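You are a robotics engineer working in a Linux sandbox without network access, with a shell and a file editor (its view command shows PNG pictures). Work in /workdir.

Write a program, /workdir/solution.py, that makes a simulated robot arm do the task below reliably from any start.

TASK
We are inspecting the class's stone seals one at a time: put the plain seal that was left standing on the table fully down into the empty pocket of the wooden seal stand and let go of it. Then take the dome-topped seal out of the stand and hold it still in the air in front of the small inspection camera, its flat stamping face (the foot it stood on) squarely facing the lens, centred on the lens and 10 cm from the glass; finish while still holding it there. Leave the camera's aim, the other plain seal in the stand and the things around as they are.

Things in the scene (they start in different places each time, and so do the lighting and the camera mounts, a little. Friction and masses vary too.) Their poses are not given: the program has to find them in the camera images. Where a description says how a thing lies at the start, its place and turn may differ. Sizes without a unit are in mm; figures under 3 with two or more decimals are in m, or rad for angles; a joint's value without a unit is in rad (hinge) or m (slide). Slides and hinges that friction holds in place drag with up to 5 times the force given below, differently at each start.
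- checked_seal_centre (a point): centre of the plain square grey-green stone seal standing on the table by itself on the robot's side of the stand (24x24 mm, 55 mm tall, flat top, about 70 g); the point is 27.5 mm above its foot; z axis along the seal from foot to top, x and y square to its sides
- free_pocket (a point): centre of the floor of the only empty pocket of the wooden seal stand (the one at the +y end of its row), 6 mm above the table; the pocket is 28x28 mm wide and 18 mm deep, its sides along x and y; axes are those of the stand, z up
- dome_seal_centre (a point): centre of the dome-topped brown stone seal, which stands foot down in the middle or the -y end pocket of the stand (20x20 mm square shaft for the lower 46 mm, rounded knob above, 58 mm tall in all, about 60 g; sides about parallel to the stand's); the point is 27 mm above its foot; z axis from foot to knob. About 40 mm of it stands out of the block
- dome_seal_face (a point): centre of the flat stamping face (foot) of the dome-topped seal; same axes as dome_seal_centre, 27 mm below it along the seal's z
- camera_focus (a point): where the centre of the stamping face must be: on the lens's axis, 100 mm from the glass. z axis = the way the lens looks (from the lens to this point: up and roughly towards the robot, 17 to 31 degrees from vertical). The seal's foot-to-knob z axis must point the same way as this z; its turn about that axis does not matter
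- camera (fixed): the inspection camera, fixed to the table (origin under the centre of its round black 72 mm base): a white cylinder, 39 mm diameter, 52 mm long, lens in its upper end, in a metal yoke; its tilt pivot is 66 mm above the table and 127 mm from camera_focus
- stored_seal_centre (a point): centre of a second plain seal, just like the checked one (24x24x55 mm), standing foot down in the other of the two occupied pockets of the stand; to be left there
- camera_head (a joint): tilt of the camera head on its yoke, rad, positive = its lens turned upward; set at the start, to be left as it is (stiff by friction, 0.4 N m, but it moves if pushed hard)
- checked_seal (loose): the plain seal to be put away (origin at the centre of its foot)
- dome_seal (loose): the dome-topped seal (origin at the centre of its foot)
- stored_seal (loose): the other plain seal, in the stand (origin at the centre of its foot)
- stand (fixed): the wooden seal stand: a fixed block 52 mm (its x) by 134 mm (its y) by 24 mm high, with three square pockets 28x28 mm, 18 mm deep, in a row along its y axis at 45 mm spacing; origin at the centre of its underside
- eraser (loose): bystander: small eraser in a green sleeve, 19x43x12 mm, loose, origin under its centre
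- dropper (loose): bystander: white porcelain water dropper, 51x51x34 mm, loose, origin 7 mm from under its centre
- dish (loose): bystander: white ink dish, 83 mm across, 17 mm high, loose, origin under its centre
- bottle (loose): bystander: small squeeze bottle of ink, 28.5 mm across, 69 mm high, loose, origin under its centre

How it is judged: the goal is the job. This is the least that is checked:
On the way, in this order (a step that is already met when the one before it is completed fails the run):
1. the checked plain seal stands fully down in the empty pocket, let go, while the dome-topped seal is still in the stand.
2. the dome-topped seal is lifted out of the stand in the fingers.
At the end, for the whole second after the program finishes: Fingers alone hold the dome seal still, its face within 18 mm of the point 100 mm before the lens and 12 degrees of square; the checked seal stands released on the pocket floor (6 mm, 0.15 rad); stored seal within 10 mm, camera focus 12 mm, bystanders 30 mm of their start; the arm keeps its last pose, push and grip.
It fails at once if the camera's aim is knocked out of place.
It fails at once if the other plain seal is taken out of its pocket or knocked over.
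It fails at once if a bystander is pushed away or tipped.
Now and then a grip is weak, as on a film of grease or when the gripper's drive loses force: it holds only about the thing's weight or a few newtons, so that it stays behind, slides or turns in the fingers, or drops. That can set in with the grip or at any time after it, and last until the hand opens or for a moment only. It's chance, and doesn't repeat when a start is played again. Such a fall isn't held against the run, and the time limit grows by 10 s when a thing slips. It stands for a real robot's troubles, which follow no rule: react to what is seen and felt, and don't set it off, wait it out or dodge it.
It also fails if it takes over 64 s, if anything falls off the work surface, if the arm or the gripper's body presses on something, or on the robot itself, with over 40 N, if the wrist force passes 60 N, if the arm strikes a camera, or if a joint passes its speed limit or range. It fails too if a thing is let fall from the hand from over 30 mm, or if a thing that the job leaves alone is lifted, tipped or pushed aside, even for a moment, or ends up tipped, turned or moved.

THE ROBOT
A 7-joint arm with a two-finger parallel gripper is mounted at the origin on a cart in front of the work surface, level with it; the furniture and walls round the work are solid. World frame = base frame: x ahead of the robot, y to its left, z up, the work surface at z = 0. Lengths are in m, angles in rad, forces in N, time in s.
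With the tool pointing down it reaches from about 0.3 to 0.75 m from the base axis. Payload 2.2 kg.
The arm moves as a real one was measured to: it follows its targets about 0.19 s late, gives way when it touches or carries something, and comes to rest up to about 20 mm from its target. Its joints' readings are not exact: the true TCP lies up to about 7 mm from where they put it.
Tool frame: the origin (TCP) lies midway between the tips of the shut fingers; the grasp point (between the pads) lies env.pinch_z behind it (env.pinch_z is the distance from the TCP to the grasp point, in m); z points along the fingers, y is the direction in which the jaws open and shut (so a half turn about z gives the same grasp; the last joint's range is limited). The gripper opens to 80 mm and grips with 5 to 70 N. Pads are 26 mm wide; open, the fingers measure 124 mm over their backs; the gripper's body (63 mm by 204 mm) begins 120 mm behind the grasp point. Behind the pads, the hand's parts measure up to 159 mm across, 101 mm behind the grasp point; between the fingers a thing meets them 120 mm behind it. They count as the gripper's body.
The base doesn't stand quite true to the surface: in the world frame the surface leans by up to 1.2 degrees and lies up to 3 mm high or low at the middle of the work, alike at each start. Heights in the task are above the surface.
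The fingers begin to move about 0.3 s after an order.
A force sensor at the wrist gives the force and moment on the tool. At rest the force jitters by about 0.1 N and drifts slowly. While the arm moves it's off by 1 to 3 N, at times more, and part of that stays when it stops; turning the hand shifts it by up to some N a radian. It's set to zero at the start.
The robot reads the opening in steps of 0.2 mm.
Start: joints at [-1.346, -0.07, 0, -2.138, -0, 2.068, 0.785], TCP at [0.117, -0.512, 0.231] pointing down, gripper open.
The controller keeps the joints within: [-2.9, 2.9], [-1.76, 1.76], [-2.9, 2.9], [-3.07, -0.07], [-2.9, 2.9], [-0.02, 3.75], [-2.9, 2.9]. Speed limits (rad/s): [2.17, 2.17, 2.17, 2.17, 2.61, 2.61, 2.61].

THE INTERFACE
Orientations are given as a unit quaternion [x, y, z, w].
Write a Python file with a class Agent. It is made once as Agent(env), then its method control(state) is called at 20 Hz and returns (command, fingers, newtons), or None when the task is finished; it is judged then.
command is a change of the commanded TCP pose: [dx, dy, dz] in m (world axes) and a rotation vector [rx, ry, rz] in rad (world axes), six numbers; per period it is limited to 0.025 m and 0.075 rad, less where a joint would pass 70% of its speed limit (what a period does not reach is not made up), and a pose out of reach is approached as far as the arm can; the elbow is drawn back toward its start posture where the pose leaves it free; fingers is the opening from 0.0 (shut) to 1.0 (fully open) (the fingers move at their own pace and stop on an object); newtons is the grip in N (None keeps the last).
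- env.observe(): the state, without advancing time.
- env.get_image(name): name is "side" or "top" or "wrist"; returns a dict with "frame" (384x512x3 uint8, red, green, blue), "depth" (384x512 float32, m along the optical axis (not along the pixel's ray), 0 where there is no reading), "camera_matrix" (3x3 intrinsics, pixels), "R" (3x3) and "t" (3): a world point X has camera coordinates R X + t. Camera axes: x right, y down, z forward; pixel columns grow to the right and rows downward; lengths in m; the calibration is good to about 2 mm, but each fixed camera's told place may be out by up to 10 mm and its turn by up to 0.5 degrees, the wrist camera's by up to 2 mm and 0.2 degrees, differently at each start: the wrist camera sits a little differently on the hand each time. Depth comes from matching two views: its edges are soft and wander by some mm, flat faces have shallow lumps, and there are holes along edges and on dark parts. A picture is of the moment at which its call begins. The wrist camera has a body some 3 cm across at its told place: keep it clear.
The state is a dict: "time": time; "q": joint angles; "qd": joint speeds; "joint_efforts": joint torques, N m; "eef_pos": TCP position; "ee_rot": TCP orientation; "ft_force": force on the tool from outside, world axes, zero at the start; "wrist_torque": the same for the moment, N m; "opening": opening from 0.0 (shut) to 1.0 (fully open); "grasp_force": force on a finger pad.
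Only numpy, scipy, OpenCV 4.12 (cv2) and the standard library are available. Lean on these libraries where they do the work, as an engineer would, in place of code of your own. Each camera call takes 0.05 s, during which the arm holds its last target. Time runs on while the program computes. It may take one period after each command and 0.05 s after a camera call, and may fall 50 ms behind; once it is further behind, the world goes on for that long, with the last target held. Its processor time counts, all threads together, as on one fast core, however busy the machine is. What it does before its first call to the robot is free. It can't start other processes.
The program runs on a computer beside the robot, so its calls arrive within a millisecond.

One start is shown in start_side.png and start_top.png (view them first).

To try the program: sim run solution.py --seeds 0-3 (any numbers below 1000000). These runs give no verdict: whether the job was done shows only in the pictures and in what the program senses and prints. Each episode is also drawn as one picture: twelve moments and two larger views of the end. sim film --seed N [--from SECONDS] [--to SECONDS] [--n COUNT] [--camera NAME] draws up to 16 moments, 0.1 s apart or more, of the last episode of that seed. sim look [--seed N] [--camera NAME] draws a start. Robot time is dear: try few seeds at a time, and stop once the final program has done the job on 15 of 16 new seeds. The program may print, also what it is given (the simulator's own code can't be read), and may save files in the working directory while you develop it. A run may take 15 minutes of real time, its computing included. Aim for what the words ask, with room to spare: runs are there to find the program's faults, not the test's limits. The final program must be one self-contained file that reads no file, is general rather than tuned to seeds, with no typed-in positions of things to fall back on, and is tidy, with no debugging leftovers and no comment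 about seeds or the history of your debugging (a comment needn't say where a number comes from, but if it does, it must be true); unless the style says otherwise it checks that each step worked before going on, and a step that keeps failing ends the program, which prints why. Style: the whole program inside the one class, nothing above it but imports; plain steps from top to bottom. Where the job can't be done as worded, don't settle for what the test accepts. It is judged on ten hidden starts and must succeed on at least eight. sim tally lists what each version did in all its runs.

```bash
cd /workdir; ls -la; sim --help; nproc; python3 -V
```

View /workdir/start_side.png

View /workdir/start_top.png

```text
total 620
drwxr-xr-x  3 agent agent   4096 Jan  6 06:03 .
drwxr-xr-x 23 root  root    4096 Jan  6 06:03 ..
drwxr-xr-x  2 agent agent   4096 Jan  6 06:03 pics
-rw-r--r--  1 agent agent 328359 Jan  1  1970 start_side.png
-rw-r--r--  1 agent agent 288586 Jan  1  1970 start_top.png
usage: sim [-h] {run,look,film,tally} ...

positional arguments:
  {run,look,film,tally}

options:
  -h, --help            show this help message and exit
4
Python 3.13.15
```

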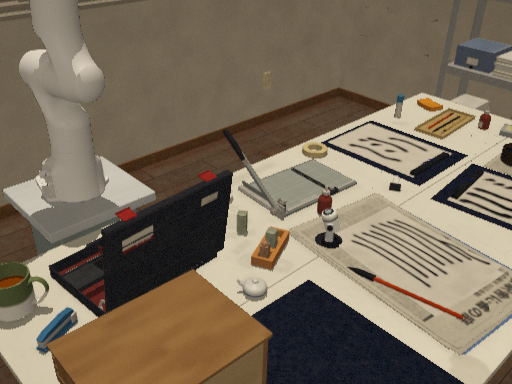

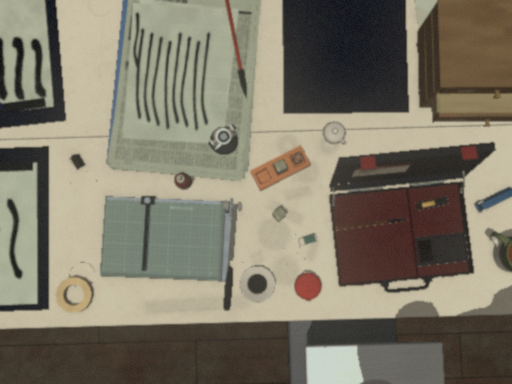

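```bash
cd /workdir; for c in run look film tally; do sim $c --help; done; ls pics; python3 -c "import cv2,scipy,numpy;print(cv2.__version__,scipy.__version__,numpy.__version__)"; python3 -c "import matplotlib"; sim look --seed 1; sim look --seed 2 --camera wrist
```

```text
usage: sim run [-h] [--seeds SEEDS] [--film] program

positional arguments:
  program

options:
  -h, --help     show this help message and exit
  --seeds SEEDS
  --film
usage: sim look [-h] [--seed SEED] [--camera CAMERA]

options:
  -h, --help       show this help message and exit
  --seed SEED
  --camera CAMERA
usage: sim film [-h] [--seed SEED] [--from START] [--to STOP] [--n N]
                [--camera CAMERA]

options:
  -h, --help       show this help message and exit
  --seed SEED
  --from START
  --to STOP
  --n N
  --camera CAMERA
usage: sim tally [-h] [program]

positional arguments:
  program

options:
  -h, --help  show this help message and exit
4.12.0 1.16.1 2.3.5
picture: /workdir/pics/look_1.png
picture: /workdir/pics/look_2.png
Traceback (most recent call last):
  File "<string>", line 1, in <module>
    import matplotlib
ModuleNotFoundError: No module named 'matplotlib'
```

View /workdir/pics/look_1.png

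View /workdir/pics/look_2.png

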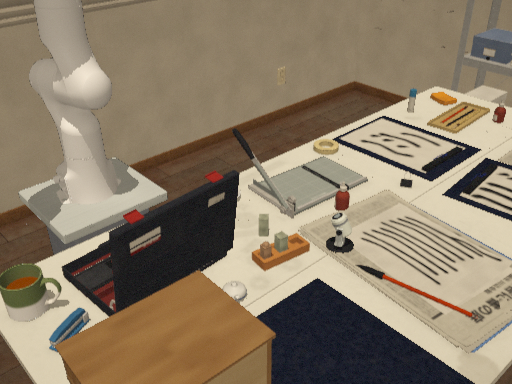

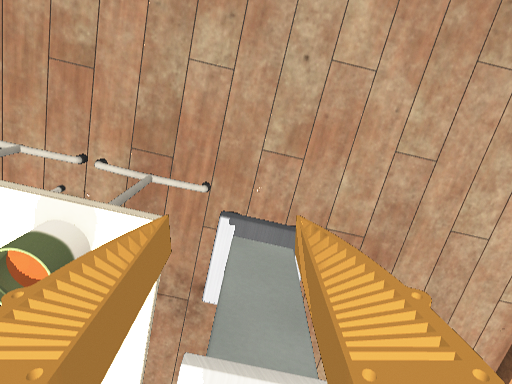

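```bash
cd /workdir; mkdir -p data dev; cat > dev/probe0.py <<'E'
import numpy as np, pickle, time, os
class Agent:
    def __init__(s, env):
        s.env=env
    def control(s, st):
        d={n:s.env.get_image(n) for n in ('top','side','wrist')}
        d['state']=st; d['pinch']=s.env.pinch_z
        k=len([f for f in os.listdir('/workdir/data') if f.startswith('start')])
        pickle.dump(d,open('/workdir/data/start_%d_%d.pkl'%(k,int(abs(d['top']['t'][0])*1e6)),'wb'))
        print(k,st,s.env.pinch_z)
        for n in ('top','side','wrist'):
            i=d[n]; print(n,i['camera_matrix'].round(1).tolist(),np.round(i['R'],3).tolist(),(-i['R'].T@i['t']).round(4))
        return None
E
time sim run dev/probe0.py --seeds 0-7; ls data pics
```

```text
seed 0: ran (1.45 s)
  peaks (forces smoothed over 0.04 s; joint_speed as a share of its limit): {'wrist_N': 0.05, 'joint_speed': 0.0}
  printed:
    2 {'time': 0.0, 'q': array([-1.34601168e+00, -6.80766044e-02,  3.00079917e-05, -2.13742133e+00,
           -7.48937784e-08,  2.06797910e+00,  7.85028445e-01]), 'qd': array([-0.00320923, -0.00052112, -0.00282697,  0.00043721,  0.00132097,
            0.00525209,  0.00067648]), 'joint_efforts': array([ 4.70663376e-01, -2.81376956e+01,  4.55556743e-01,  2.27685424e+01,
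            5.68033730e-01,  2.43676796e+00, -9.09469726e-03]), 'eef_pos': array([ 0.11705642, -0.51187913,  0.23030801]), 'ee_rot': array([ 7.81951838e-01, -6.23338478e-01, -5.34596243e-04, -4.24785069e-04]), 'ft_force': array([0., 0., 0.]), 'wrist_torque': array([-0.00356796, -0.00230789, -0.00536677]), 'grasp_force': 0.0, 'opening': 0.9995527950310558} 0.0189
    top [[605.8, 0.0, 261.7], [0.0, 605.8, 197.3], [0.0, 0.0, 1.0]] [[-0.0, -1.0, 0.002], [-0.998, -0.0, -0.066], [0.066, -0.002, -0.998]] [0.4066 0.2573 1.4425]
    side [[537.8, 0.0, 255.6], [0.0, 537.8, 190.2], [0.0, 0.0, 1.0]] [[0.688, 0.725, -0.03], [0.332, -0.352, -0.875], [-0.645, 0.592, -0.483]] [ 1.3096 -0.5457  0.7661]
    wrist [[315.0, 0.0, 254.5], [0.0, 315.0, 186.9], [0.0, 0.0, 1.0]] [[-0.975, -0.224, -0.001], [-0.215, 0.935, 0.282], [-0.062, 0.275, -0.959]] [ 0.1202 -0.5952  0.4165]
seed 1: ran (1.45 s)
  peaks (forces smoothed over 0.04 s; joint_speed as a share of its limit): {'wrist_N': 0.05, 'joint_speed': 0.0}
  printed:
    0 {'time': 0.0, 'q': array([-1.34599336e+00, -6.80598113e-02,  4.45343091e-06, -2.13743957e+00,
            5.10143426e-06,  2.06802757e+00,  7.84992226e-01]), 'qd': array([-0.00274251,  0.00066419,  0.00326237,  0.00319834,  0.00172161,
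            0.00282942,  0.00159088]), 'joint_efforts': array([ 4.72458635e-01, -2.81243371e+01,  4.61978630e-01,  2.27844441e+01,
            5.79933257e-01,  2.44189854e+00, -9.30385446e-03]), 'eef_pos': array([ 0.11705536, -0.51188521,  0.23029496]), 'ee_rot': array([ 7.81960124e-01, -6.23328089e-01, -5.27374845e-04, -4.23067063e-04]), 'ft_force': array([0., 0., 0.]), 'wrist_torque': array([ 0.00529599, -0.01211697,  0.00358493]), 'grasp_force': 0.0, 'opening': 0.9995527950310558} 0.0189
    top [[605.8, 0.0, 261.7], [0.0, 605.8, 197.3], [0.0, 0.0, 1.0]] [[-0.019, -1.0, 0.004], [-0.999, 0.019, -0.042], [0.042, -0.005, -0.999]] [0.4013 0.2481 1.4349]
    side [[537.8, 0.0, 255.6], [0.0, 537.8, 190.2], [0.0, 0.0, 1.0]] [[0.675, 0.738, -0.024], [0.361, -0.358, -0.861], [-0.644, 0.572, -0.508]] [ 1.3277 -0.5411  0.7895]
    wrist [[315.0, 0.0, 254.5], [0.0, 315.0, 186.9], [0.0, 0.0, 1.0]] [[-0.975, -0.224, -0.001], [-0.215, 0.935, 0.282], [-0.062, 0.275, -0.959]] [ 0.1202 -0.5952  0.4165]
seed 2: ran (1.45 s)
  peaks (forces smoothed over 0.04 s; joint_speed as a share of its limit): {'wrist_N': 0.05, 'joint_speed': 0.0}
  printed:
    1 {'time': 0.0, 'q': array([-1.34596869e+00, -6.80591841e-02,  1.62387391e-05, -2.13742304e+00,
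           -1.48347275e-05,  2.06804227e+00,  7.85004438e-01]), 'qd': array([ 0.00197206,  0.00193763,  0.00172905, -0.00188962,  0.00132761,
            0.00120088,  0.00060428]), 'joint_efforts': array([ 4.70422384e-01, -2.81365987e+01,  4.42013390e-01,  2.27683967e+01,
            5.71693417e-01,  2.43767458e+00, -2.35439591e-02]), 'eef_pos': array([ 0.11707198, -0.51189324,  0.2303036 ]), 'ee_rot': array([ 7.81970645e-01, -6.23314908e-01, -5.21127869e-04, -4.06354422e-04]), 'ft_force': array([0., 0., 0.]), 'wrist_torque': array([ 0.00133378,  0.0069584 , -0.0037898 ]), 'grasp_force': 0.0, 'opening': 0.9995527950310558} 0.0189
    top [[605.8, 0.0, 261.7], [0.0, 605.8, 197.3], [0.0, 0.0, 1.0]] [[-0.03, -1.0, -0.005], [-0.997, 0.03, -0.065], [0.065, 0.003, -0.998]] [0.3916 0.2387 1.4685]
    side [[537.8, 0.0, 255.6], [0.0, 537.8, 190.2], [0.0, 0.0, 1.0]] [[0.696, 0.717, -0.022], [0.337, -0.354, -0.872], [-0.634, 0.6, -0.489]] [ 1.3338 -0.5437  0.7851]
    wrist [[315.0, 0.0, 254.5], [0.0, 315.0, 186.9], [0.0, 0.0, 1.0]] [[-0.975, -0.224, -0.001], [-0.215, 0.935, 0.282], [-0.062, 0.275, -0.959]] [ 0.1202 -0.5952  0.4165]
seed 3: ran (1.45 s)
  peaks (forces smoothed over 0.04 s; joint_speed as a share of its limit): {'wrist_N': 0.05, 'joint_speed': 0.0}
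  printed:
    3 {'time': 0.0, 'q': array([-1.34598646e+00, -6.80624812e-02, -2.06324504e-06, -2.13742512e+00,
            2.97637047e-05,  2.06801791e+00,  7.85010216e-01]), 'qd': array([ 0.00030604,  0.00256755, -0.00081353, -0.0011465 , -0.0002187 ,
           -0.00153524,  0.00018806]), 'joint_efforts': array([ 4.83984680e-01, -2.81308942e+01,  4.48987683e-01,  2.27561971e+01,
            5.71346122e-01,  2.44542815e+00, -6.51589150e-03]), 'eef_pos': array([ 0.11706195, -0.51188717,  0.23030223]), 'ee_rot': array([ 7.81950970e-01, -6.23339577e-01, -5.17569514e-04, -4.29381299e-04]), 'ft_force': array([0., 0., 0.]), 'wrist_torque': array([-0.00352471, -0.00489998, -0.00749293]), 'grasp_force': 0.0, 'opening': 0.9995527950310558} 0.0189
    top [[605.8, 0.0, 261.7], [0.0, 605.8, 197.3], [0.0, 0.0, 1.0]] [[-0.012, -1.0, 0.0], [-0.999, 0.012, -0.049], [0.049, -0.001, -0.999]] [0.4063 0.2385 1.4623]
    side [[537.8, 0.0, 255.6], [0.0, 537.8, 190.2], [0.0, 0.0, 1.0]] [[0.694, 0.72, 0.006], [0.369, -0.348, -0.862], [-0.618, 0.6, -0.507]] [ 1.3094 -0.5444  0.783 ]
    wrist [[315.0, 0.0, 254.5], [0.0, 315.0, 186.9], [0.0, 0.0, 1.0]] [[-0.975, -0.224, -0.001], [-0.215, 0.935, 0.282], [-0.062, 0.275, -0.959]] [ 0.1202 -0.5952  0.4165]
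seed 4: ran (1.45 s)
  peaks (forces smoothed over 0.04 s; joint_speed as a share of its limit): {'wrist_N': 0.05, 'joint_speed': 0.0}
  printed:
    4 {'time': 0.0, 'q': array([-1.34598904e+00, -6.80590399e-02,  1.10643309e-05, -2.13741043e+00,
            8.92382974e-06,  2.06801666e+00,  7.84970451e-01]), 'qd': array([-0.00094035, -0.00061662, -0.00164894,  0.00118995,  0.00100541,
           -0.00023259,  0.00017979]), 'joint_efforts': array([ 4.75216291e-01, -2.81474097e+01,  4.44106076e-01,  2.27708465e+01,
            5.65269203e-01,  2.45526069e+00, -2.67800388e-02]), 'eef_pos': array([ 0.11706374, -0.51189238,  0.23030713]), 'ee_rot': array([ 7.81969747e-01, -6.23316026e-01, -5.19637305e-04, -4.18763697e-04]), 'ft_force': array([0., 0., 0.]), 'wrist_torque': array([ 0.01391749, -0.00999612,  0.01494579]), 'grasp_force': 0.0, 'opening': 0.9995527950310558} 0.0189
    top [[605.8, 0.0, 261.7], [0.0, 605.8, 197.3], [0.0, 0.0, 1.0]] [[-0.035, -0.999, 0.007], [-0.997, 0.035, -0.068], [0.068, -0.009, -0.998]] [0.4042 0.2457 1.4297]
    side [[537.8, 0.0, 255.6], [0.0, 537.8, 190.2], [0.0, 0.0, 1.0]] [[0.67, 0.743, 0.009], [0.375, -0.327, -0.867], [-0.641, 0.584, -0.498]] [ 1.3165 -0.5412  0.7903]
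    wrist [[315.0, 0.0, 254.5], [0.0, 315.0, 186.9], [0.0, 0.0, 1.0]] [[-0.975, -0.224, -0.001], [-0.215, 0.935, 0.282], [-0.062, 0.275, -0.959]] [ 0.1202 -0.5952  0.4165]
seed 5: ran (1.45 s)
  peaks (forces smoothed over 0.04 s; joint_speed as a share of its limit): {'wrist_N': 0.05, 'joint_speed': 0.0}
  printed:
    5 {'time': 0.0, 'q': array([-1.34598508e+00, -6.80784697e-02,  6.29967364e-06, -2.13745307e+00,
            1.24047808e-05,  2.06799364e+00,  7.84964901e-01]), 'qd': array([-0.00158302, -0.00202849,  0.0007869 ,  0.00038746,  0.00118816,
           -0.0036187 , -0.00167071]), 'joint_efforts': array([ 4.80788062e-01, -2.81506543e+01,  4.56349296e-01,  2.27500483e+01,
            5.62858641e-01,  2.43435703e+00, -3.64332103e-03]), 'eef_pos': array([ 0.11705897, -0.51186961,  0.23029552]), 'ee_rot': array([ 7.81970698e-01, -6.23314809e-01, -5.36657227e-04, -4.34496707e-04]), 'ft_force': array([0., 0., 0.]), 'wrist_torque': array([-0.00117619,  0.00314828,  0.00504673]), 'grasp_force': 0.0, 'opening': 0.9995527950310558} 0.0189
    top [[605.8, 0.0, 261.7], [0.0, 605.8, 197.3], [0.0, 0.0, 1.0]] [[-0.022, -1.0, 0.004], [-0.997, 0.022, -0.075], [0.075, -0.005, -0.997]] [0.3804 0.2452 1.4613]
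    side [[537.8, 0.0, 255.6], [0.0, 537.8, 190.2], [0.0, 0.0, 1.0]] [[0.69, 0.723, -0.027], [0.332, -0.349, -0.876], [-0.643, 0.595, -0.481]] [ 1.3362 -0.5517  0.7774]
    wrist [[315.0, 0.0, 254.5], [0.0, 315.0, 186.9], [0.0, 0.0, 1.0]] [[-0.975, -0.224, -0.001], [-0.215, 0.935, 0.282], [-0.062, 0.275, -0.959]] [ 0.1202 -0.5952  0.4165]
seed 6: ran (1.45 s)
  peaks (forces smoothed over 0.04 s; joint_speed as a share of its limit): {'wrist_N': 0.05, 'joint_speed': 0.0}
  printed:
    6 {'time': 0.0, 'q': array([-1.34601333e+00, -6.80814794e-02,  5.63781853e-06, -2.13743298e+00,
           -2.09243853e-05,  2.06803911e+00,  7.84996606e-01]), 'qd': array([ 0.00019286, -0.00086648, -0.00120218,  0.00142603,  0.00043091,
           -0.00042759,  0.00048205]), 'joint_efforts': array([ 4.86544895e-01, -2.81250294e+01,  4.56126836e-01,  2.27709388e+01,
            5.56955888e-01,  2.44452194e+00, -1.86304548e-02]), 'eef_pos': array([ 0.11704176, -0.51189716,  0.23031041]), 'ee_rot': array([ 7.81956787e-01, -6.23332297e-01, -5.18965322e-04, -4.01696917e-04]), 'ft_force': array([0., 0., 0.]), 'wrist_torque': array([0.00612291, 0.00222819, 0.00283985]), 'grasp_force': 0.0, 'opening': 0.9995527950310558} 0.0189
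    top [[605.8, 0.0, 261.7], [0.0, 605.8, 197.3], [0.0, 0.0, 1.0]] [[0.025, -1.0, -0.0], [-0.998, -0.025, -0.062], [0.062, 0.002, -0.998]] [0.3865 0.2275 1.465 ]
    side [[537.8, 0.0, 255.6], [0.0, 537.8, 190.2], [0.0, 0.0, 1.0]] [[0.701, 0.713, -0.006], [0.355, -0.357, -0.864], [-0.619, 0.603, -0.503]] [ 1.3113 -0.547   0.7934]
    wrist [[315.0, 0.0, 254.5], [0.0, 315.0, 186.9], [0.0, 0.0, 1.0]] [[-0.975, -0.224, -0.001], [-0.215, 0.935, 0.282], [-0.062, 0.275, -0.959]] [ 0.1202 -0.5952  0.4165]
seed 7: ran (1.45 s)
  peaks (forces smoothed over 0.04 s; joint_speed as a share of its limit): {'wrist_N': 0.05, 'joint_speed': 0.0}
  printed:
    7 {'time': 0.0, 'q': array([-1.34600661e+00, -6.80584149e-02,  1.73351211e-06, -2.13746010e+00,
            9.07154626e-06,  2.06799957e+00,  7.84995643e-01]), 'qd': array([ 0.00012693,  0.00108088,  0.00243554, -0.00139196,  0.00095744,
            0.0016554 , -0.00101542]), 'joint_efforts': array([ 4.98073563e-01, -2.81458615e+01,  4.33909693e-01,  2.27833006e+01,
            5.64287015e-01,  2.42240628e+00, -8.11288040e-03]), 'eef_pos': array([ 0.11704418, -0.51186972,  0.23028225]), 'ee_rot': array([ 7.81953478e-01, -6.23336400e-01, -5.45746337e-04, -4.40066093e-04]), 'ft_force': array([0., 0., 0.]), 'wrist_torque': array([-0.00747408,  0.00500528,  0.01355961]), 'grasp_force': 0.0, 'opening': 0.9995527950310558} 0.0189
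    top [[605.8, 0.0, 261.7], [0.0, 605.8, 197.3], [0.0, 0.0, 1.0]] [[-0.014, -1.0, 0.028], [-0.999, 0.012, -0.052], [0.052, -0.028, -0.998]] [0.4015 0.2549 1.4327]
    side [[537.8, 0.0, 255.6], [0.0, 537.8, 190.2], [0.0, 0.0, 1.0]] [[0.684, 0.729, 0.006], [0.352, -0.323, -0.879], [-0.639, 0.603, -0.477]] [ 1.3104 -0.5625  0.7628]
    wrist [[315.0, 0.0, 254.5], [0.0, 315.0, 186.9], [0.0, 0.0, 1.0]] [[-0.975, -0.224, -0.001], [-0.215, 0.935, 0.282], [-0.062, 0.275, -0.959]] [ 0.1202 -0.5952  0.4165]
8 run
data:
start_0_249662.pkl
start_1_257309.pkl
start_2_253826.pkl
start_3_243283.pkl
start_4_249925.pkl
start_5_248438.pkl
start_6_217607.pkl
start_7_220648.pkl

pics:
look_1.png
look_2.png

real	0m23.800s
user	0m0.060s
sys	0m0.019s
```

```bash
cd /workdir; cat > dev/u.py <<'E'
import numpy as np, cv2, pickle, glob
def cloud(im):
    K=im['camera_matrix'];d=im['depth'].astype(float);v,u=np.indices(d.shape)
    P=np.stack([(u-K[0,2])/K[0,0]*d,(v-K[1,2])/K[1,1]*d,d],-1)
    return (P-im['t'])@im['R']
def save(n,a): cv2.imwrite('/workdir/pics/'+n,a)
def cm(z,lo,hi): return cv2.applyColorMap(np.clip((z-lo)/(hi-lo)*255,0,255).astype(np.uint8),cv2.COLORMAP_TURBO)
E
cat > dev/v0.py <<'E'
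from u import *
T=[];S=[]
for f in sorted(glob.glob('../data/start*')):
    d=pickle.load(open(f,'rb'));im=d['top'];P=cloud(im)
    a=im['frame'][90:310,160:370,::-1]; b=cm(P[90:310,160:370,2],-.02,.1); b[im['depth'][90:310,160:370]==0]=0
    T.append(cv2.resize(np.vstack([a,b]),None,fx=2,fy=2,interpolation=cv2.INTER_NEAREST))
save('a.png',np.hstack(T[:4]));save('b.png',np.hstack(T[4:]))
# ortho height map
H=np.zeros((500,700));
for n in('top','side'):
    P=cloud(d[n])[d[n]['depth']>0]
    i=((1-P[:,0])/.002).astype(int);j=((.7-P[:,1])/.002).astype(int);ok=(i>=0)&(i<500)&(j>=0)&(j<700)
    for di in (0,-1):
      for dj in (0,-1): np.maximum.at(H,(i[ok]+di,j[ok]+dj),P[ok,2])
c=cv2.resize(cm(H,0,.3),None,fx=2,fy=2)
for k in range(0,1400,100): cv2.line(c,(k,0),(k,1000),(255,255,255),1);cv2.putText(c,'%.1f'%(.7-k/1000),(k+2,15),0,.5,(255,255,255))
for k in range(0,1000,100): cv2.line(c,(0,k),(1400,k),(255,255,255),1);cv2.putText(c,'%.1f'%(1-k/1000),(2,k-2),0,.5,(255,255,255))
save('c.png',c)
E
cd dev; python3 v0.py
```

View /workdir/pics/a.png

View /workdir/pics/b.png

View /workdir/pics/c.png

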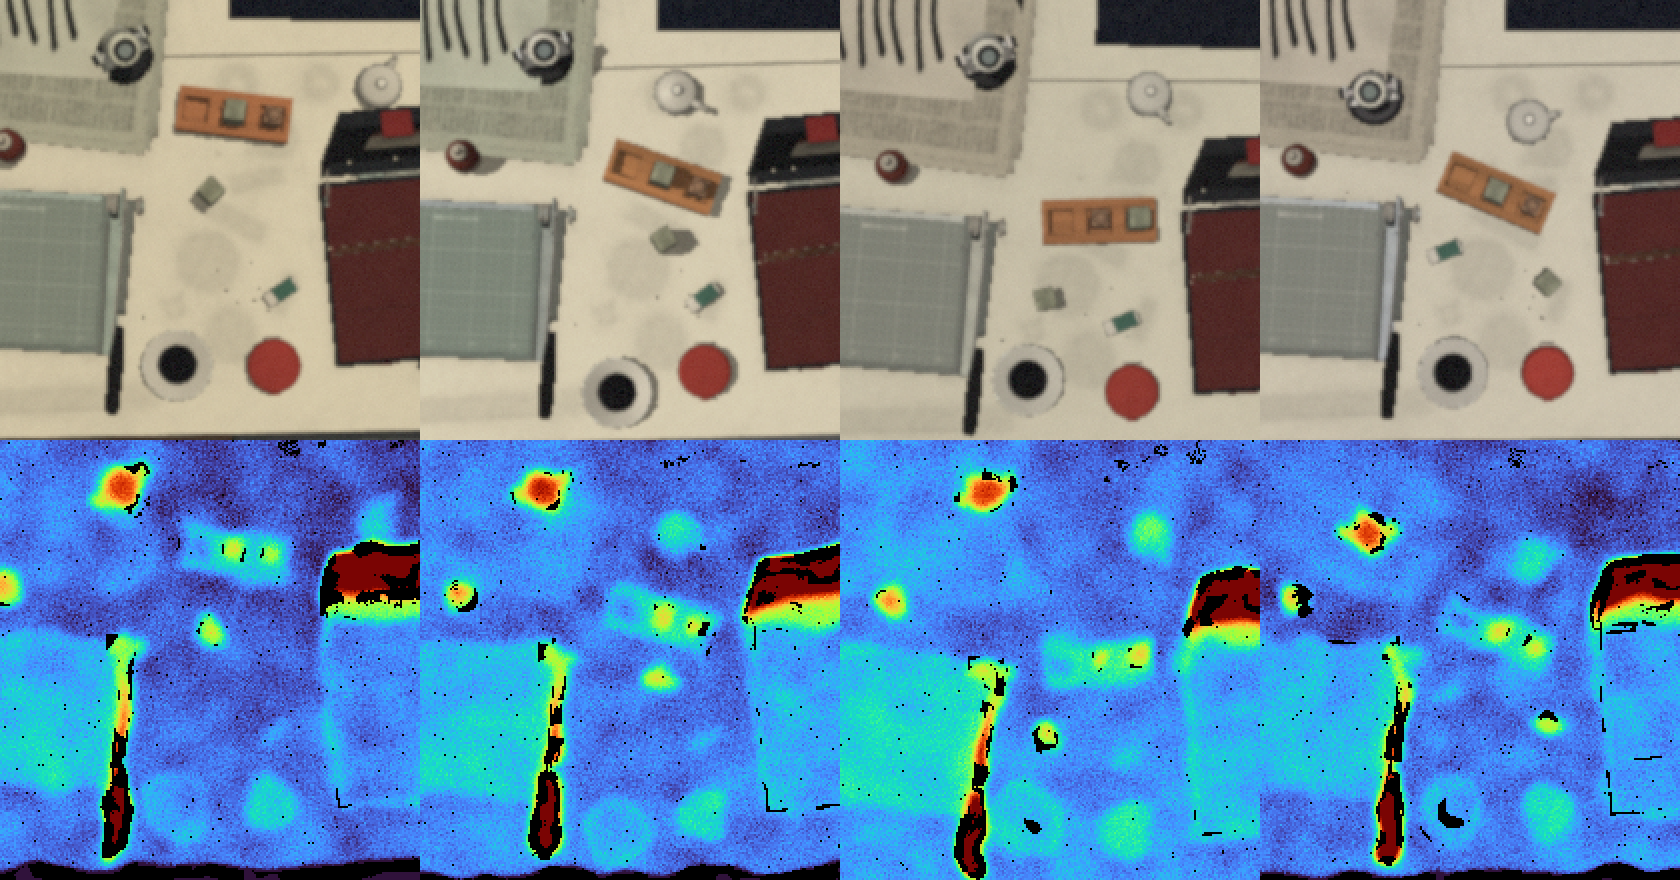

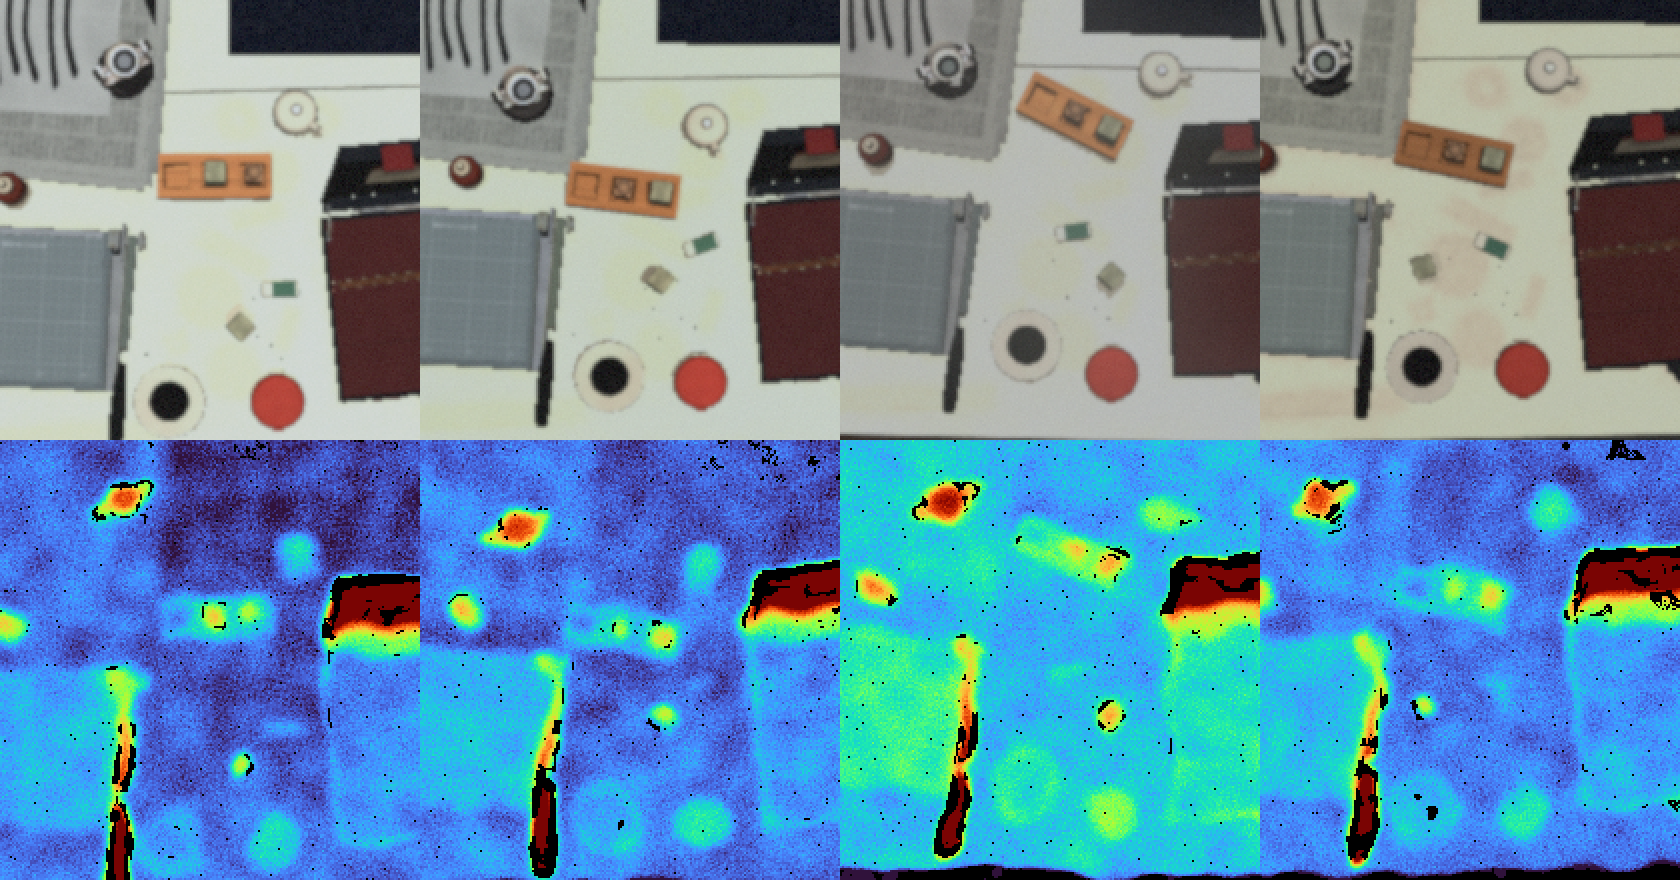

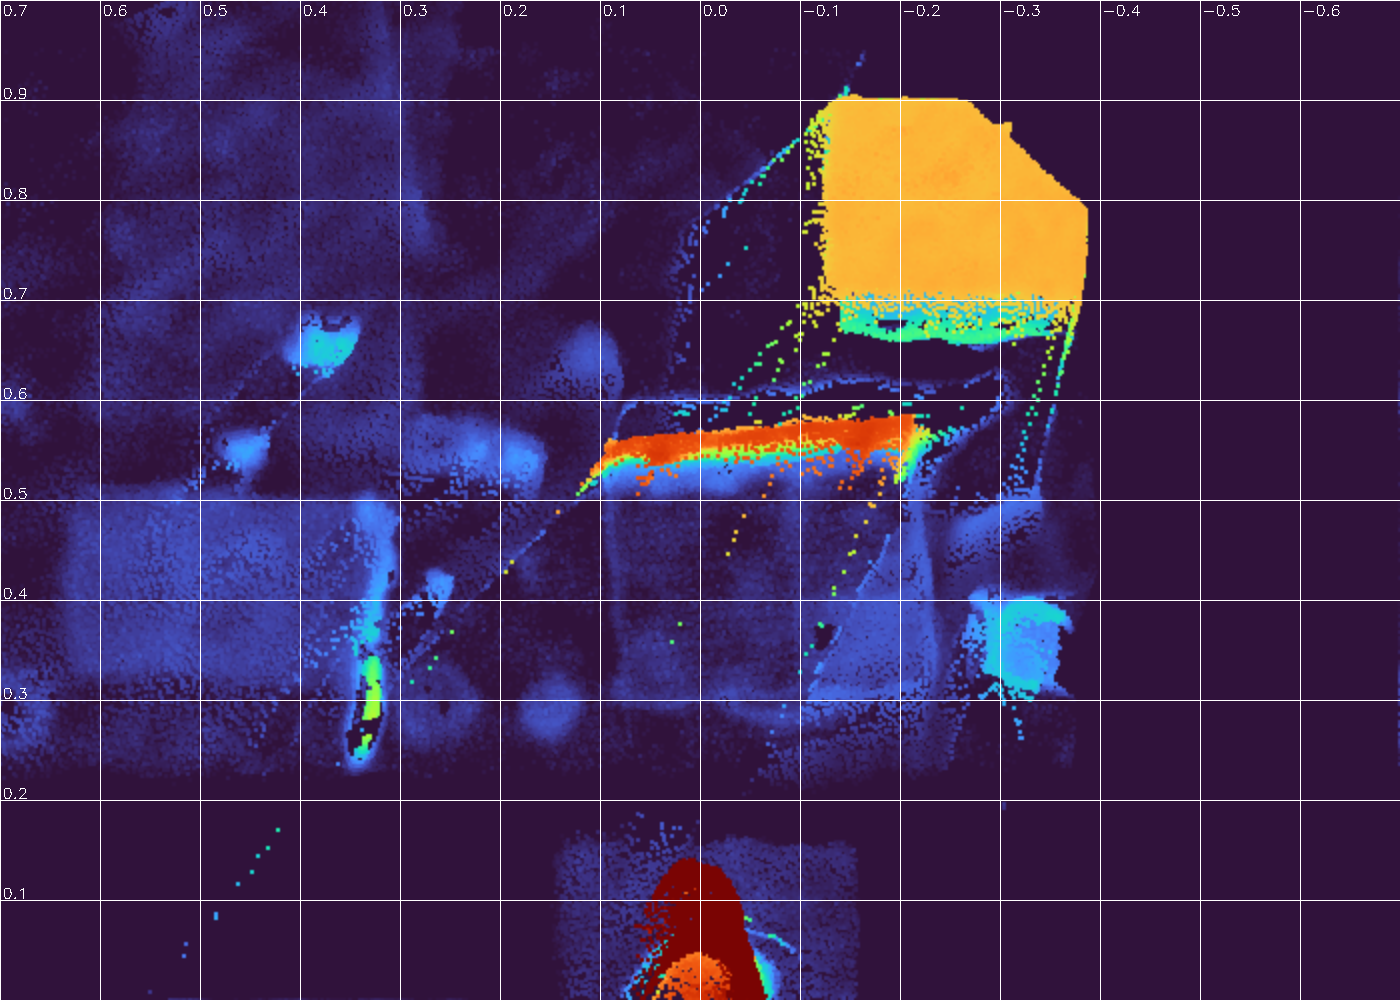

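```bash
cd /workdir; cat > dev/probe1.py <<'E'
import numpy as np, pickle, cv2
from scipy.spatial.transform import Rotation as Rot
def cloud(im):
    K=im['camera_matrix'];d=im['depth'].astype(float);v,u=np.indices(d.shape)
    P=np.stack([(u-K[0,2])/K[0,0]*d,(v-K[1,2])/K[1,1]*d,d],-1)
    return (P-im['t'])@im['R']
def down(yaw): return Rot.from_euler('z',yaw)*Rot.from_euler('x',np.pi)
class Agent:
    def __init__(s, env):
        s.env=env; s.g=s.run(); s.log=[]; s.ims=[]; s.f=1.0
    def control(s, st):
        s.st=st
        c=next(s.g,None)
        if c is None:
            pickle.dump((s.log,s.ims),open('/workdir/data/p1_%d.pkl'%s.id,'wb')); return None
        s.log.append((st,s.p.copy(),s.r.as_quat()))
        return c,s.f,20
    def step(s,p,r):
        c=np.r_[p-s.p,(r*s.r.inv()).as_rotvec()]; s.p=np.array(p); s.r=r; return c
    def move(s,p,r,T,wait=1.0):
        p0,r0=s.p,s.r; w=(r*r0.inv()).as_rotvec(); n=int(T*20)
        for i in range(1,n+1):
            u=(1-np.cos(np.pi*i/n))/2
            yield s.step(p0+(p-p0)*u,Rot.from_rotvec(w*u)*r0)
        for i in range(int(wait*20)): yield np.zeros(6)
        if wait: print(round(s.st['time'],2),((s.st['eef_pos']-s.p)*1000).round(1),np.degrees((Rot.from_quat(s.st['ee_rot'])*s.r.inv()).as_rotvec()).round(2),s.st['ft_force'].round(1),s.st['q'].round(2))
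    def snap(s,n='wrist'):
        im=s.env.get_image(n); im['st']=s.env.observe(); im['name']=n; s.ims.append(im); return im
    def run(s):
        s.p=s.st['eef_pos'].copy(); s.r=Rot.from_quat(s.st['ee_rot'])
        im=s.snap('top'); s.snap('side'); s.id=int(abs(im['t'][0])*1e6)
        P=cloud(im); h=cv2.cvtColor(im['frame'],cv2.COLOR_RGB2HSV)
        m=(h[...,0]>6)&(h[...,0]<18)&(h[...,1]>120)&(h[...,2]>100)&(abs(P[...,0]-.56)<.12)&(abs(P[...,1]-.23)<.13)
        c=np.median(P[m],0); print('stand',c)
        m=(abs(P[...,0]-.66)<.08)&(abs(P[...,1]-.37)<.07)&(P[...,2]>.06)&(P[...,2]<.13); cam=np.median(P[m],0)
        m=(abs(P[...,0]-.41)<.075)&(abs(P[...,1]-.21)<.08)&(P[...,2]>.035)&(P[...,2]<.08); se=np.median(P[m],0); print(cam,se)
        yield from s.move(np.array([.2,-.42,.36]),down(-.9),1,0)
        yield from s.move(np.array([.42,-.05,.36]),down(.4),2,0)
        yield from s.move(np.array([.45,.22,.32]),down(1.57),1.6); s.snap()
        yield from s.move(np.r_[se[:2],.20],down(1.57),1.2); s.snap()
        yield from s.move(np.r_[se[:2],.10],down(1.57),1); s.snap()
        s.f=0
        yield from s.move(np.r_[c[0],c[1]+.045,.14],down(1.57),1.2); s.snap()
        s.f=.6
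        yield from s.move(np.r_[c[0],c[1]+.045,.08],down(1.57),.8); s.snap()
        for d in ([.002,0,0],[.002,0,0],[-.002,0,0],[-.002,0,0],[0,.002,0],[0,.002,0]):
            yield from s.move(s.p+d,s.r,.1,.7)
        s.f=1
        yield from s.move(np.r_[c[0],c[1]+.045,.16],down(1.57),.8,0)
        yield from s.move(np.r_[cam[:2],.15],down(1.57),1.2); s.snap()
        a=np.array([-.35,-.2,.915])
        yield from s.move(np.r_[cam[:2],.09]+a*.07,Rot.from_rotvec(np.cross([0,0,1],a))*down(1.57),1.2); s.snap(); s.snap('side')
E
sim run dev/probe1.py --seeds 0-1
```

```text
seed 0: ran (25.6 s)
  peaks (forces smoothed over 0.04 s; joint_speed as a share of its limit): {'wrist_N': 1.52, 'joint_speed': 0.55}
  printed:
    stand [0.49183929 0.20373852 0.0190756 ]
    [0.68265864 0.32124936 0.07677253] [0.40923367 0.25093773 0.04324349]
    5.7 [-5.5  1.4 -2.8] [ 0.79  0.74 -0.66] [-1.1 -2.5 -0.1] [ 0.18 -0.21  0.25 -2.05  0.07  1.85 -0.37]
    7.95 [-1.2  2.7  0.8] [0.75 1.21 0.53] [-0.5 -2.2 -0.2] [ 0.39 -0.16  0.15 -2.32  0.06  2.15 -0.29]
    10.0 [-1.4  1.7 -0.8] [0.63 1.17 0.4 ] [-0.8 -2.5  0.1] [ 0.46 -0.    0.08 -2.43  0.03  2.42 -0.27]
    12.25 [-2.4  4.9 -2.2] [ 1.21 -0.41 -1.06] [-0.8 -2.2 -0.2] [ 0.46  0.1   0.01 -2.18  0.02  2.3  -0.31]
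    14.1 [-2.3  4.1 -1.3] [ 0.47  0.95 -1.13] [-1.5 -2.3  0.1] [ 0.46  0.22  0.01 -2.19  0.02  2.4  -0.31]
    14.95 [-3.7  3.3 -1.2] [ 0.46  0.91 -1.12] [-1.3 -2.5 -0.1] [ 0.46  0.22  0.01 -2.19  0.02  2.4  -0.31]
    15.75 [-5.2  2.6 -1.2] [ 0.46  0.88 -1.11] [-1.2 -2.7 -0.1] [ 0.46  0.22  0.   -2.19  0.02  2.4  -0.31]
    16.55 [-3.2  2.6 -1.2] [ 0.46  0.88 -1.11] [-1.3 -2.5  0. ] [ 0.46  0.22  0.   -2.19  0.02  2.4  -0.31]
    17.35 [-1.2  2.6 -1.2] [ 0.46  0.88 -1.11] [-1.2 -2.6 -0.1] [ 0.46  0.22  0.   -2.19  0.02  2.4  -0.31]
    18.15 [-1.2  0.6 -1.2] [ 0.46  0.88 -1.11] [-1.2 -2.6 -0. ] [ 0.46  0.22  0.   -2.19  0.02  2.4  -0.31]
    18.95 [-2.   0.2 -1.2] [ 0.46  0.88 -0.93] [-0.9 -2.6  0. ] [ 0.47  0.22  0.   -2.19  0.02  2.4  -0.31]
    21.95 [-2.   3.7 -1.7] [ 0.93 -0.3  -0.91] [-0.8 -2.  -0.3] [ 0.45  0.74 -0.01 -1.18  0.02  1.93 -0.34]
    24.2 [ 7.3 -0.1 -5.8] [-1.07  0.21 -0.5 ] [-0.7 -2.4 -0.5] [ 0.42  0.37  0.01 -1.93  0.03  2.69 -0.38]
seed 1: ran (25.6 s)
  peaks (forces smoothed over 0.04 s; joint_speed as a share of its limit): {'wrist_N': 1.53, 'joint_speed': 0.42}
  printed:
    stand [0.57930251 0.21716892 0.01096514]
    [0.64898497 0.32974131 0.07485815] [0.48145552 0.2308594  0.04071256]
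    5.7 [-5.5  1.4 -2.7] [ 0.79  0.74 -0.67] [-1.   1.7  0.2] [ 0.18 -0.21  0.25 -2.05  0.07  1.85 -0.37]
    7.95 [-1.5  2.8 -0.8] [0.94 1.2  0.55] [-1.   1.4  0.2] [ 0.32 -0.    0.12 -2.14  0.03  2.13 -0.37]
    10.0 [-0.9  1.9 -1.2] [0.72 1.08 0.45] [-0.8  1.7  0.2] [ 0.38  0.14  0.06 -2.24  0.02  2.37 -0.36]
    12.25 [-1.5  2.9 -2. ] [ 1.43 -0.31 -0.53] [-0.6  1.4 -0. ] [ 0.4   0.34  0.03 -1.85  0.01  2.2  -0.36]
    14.1 [-1.3  2.5 -1.6] [ 0.73  0.98 -0.62] [-0.6  2.   0.2] [ 0.4   0.44  0.02 -1.86  0.01  2.28 -0.36]
    14.95 [-2.9  1.6 -1.6] [ 0.68  0.96 -0.68] [-0.7  1.9 -0. ] [ 0.41  0.44  0.02 -1.86  0.01  2.29 -0.36]
    15.75 [-4.5  0.9 -1.6] [ 0.65  0.94 -0.75] [-0.8  1.8 -0.2] [ 0.41  0.44  0.02 -1.86  0.01  2.29 -0.36]
    16.55 [-2.8  1.5 -1.7] [ 0.64  0.93 -0.68] [-1.1  1.6 -0. ] [ 0.41  0.44  0.02 -1.86  0.01  2.29 -0.36]
    17.35 [-1.1  2.1 -1.6] [ 0.63  0.92 -0.61] [-1.   1.5 -0.1] [ 0.41  0.44  0.01 -1.86  0.01  2.29 -0.36]
    18.15 [-1.8  1.7 -1.6] [ 0.62  0.92 -0.46] [-0.9  1.9 -0. ] [ 0.41  0.44  0.01 -1.86  0.01  2.29 -0.36]
    18.95 [-2.5  1.2 -1.6] [ 0.61  0.92 -0.3 ] [-0.8  1.6 -0.1] [ 0.41  0.44  0.01 -1.86  0.01  2.29 -0.36]
    21.95 [-0.9  0.7 -1.8] [ 1.25 -0.21  0.71] [-0.7  1.7  0.1] [ 0.46  0.62  0.01 -1.37  0.01  2.01 -0.34]
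    24.2 [ 6.8  0.9 -5.7] [-1.08  0.2   0.06] [-0.7  1.7  0. ] [ 0.45  0.3   0.01 -2.04  0.01  2.73 -0.34]
seed 0 drawn, picture: /workdir/pics/film_10_0.png
seed 1 drawn, picture: /workdir/pics/film_10_1.png
2 run
```

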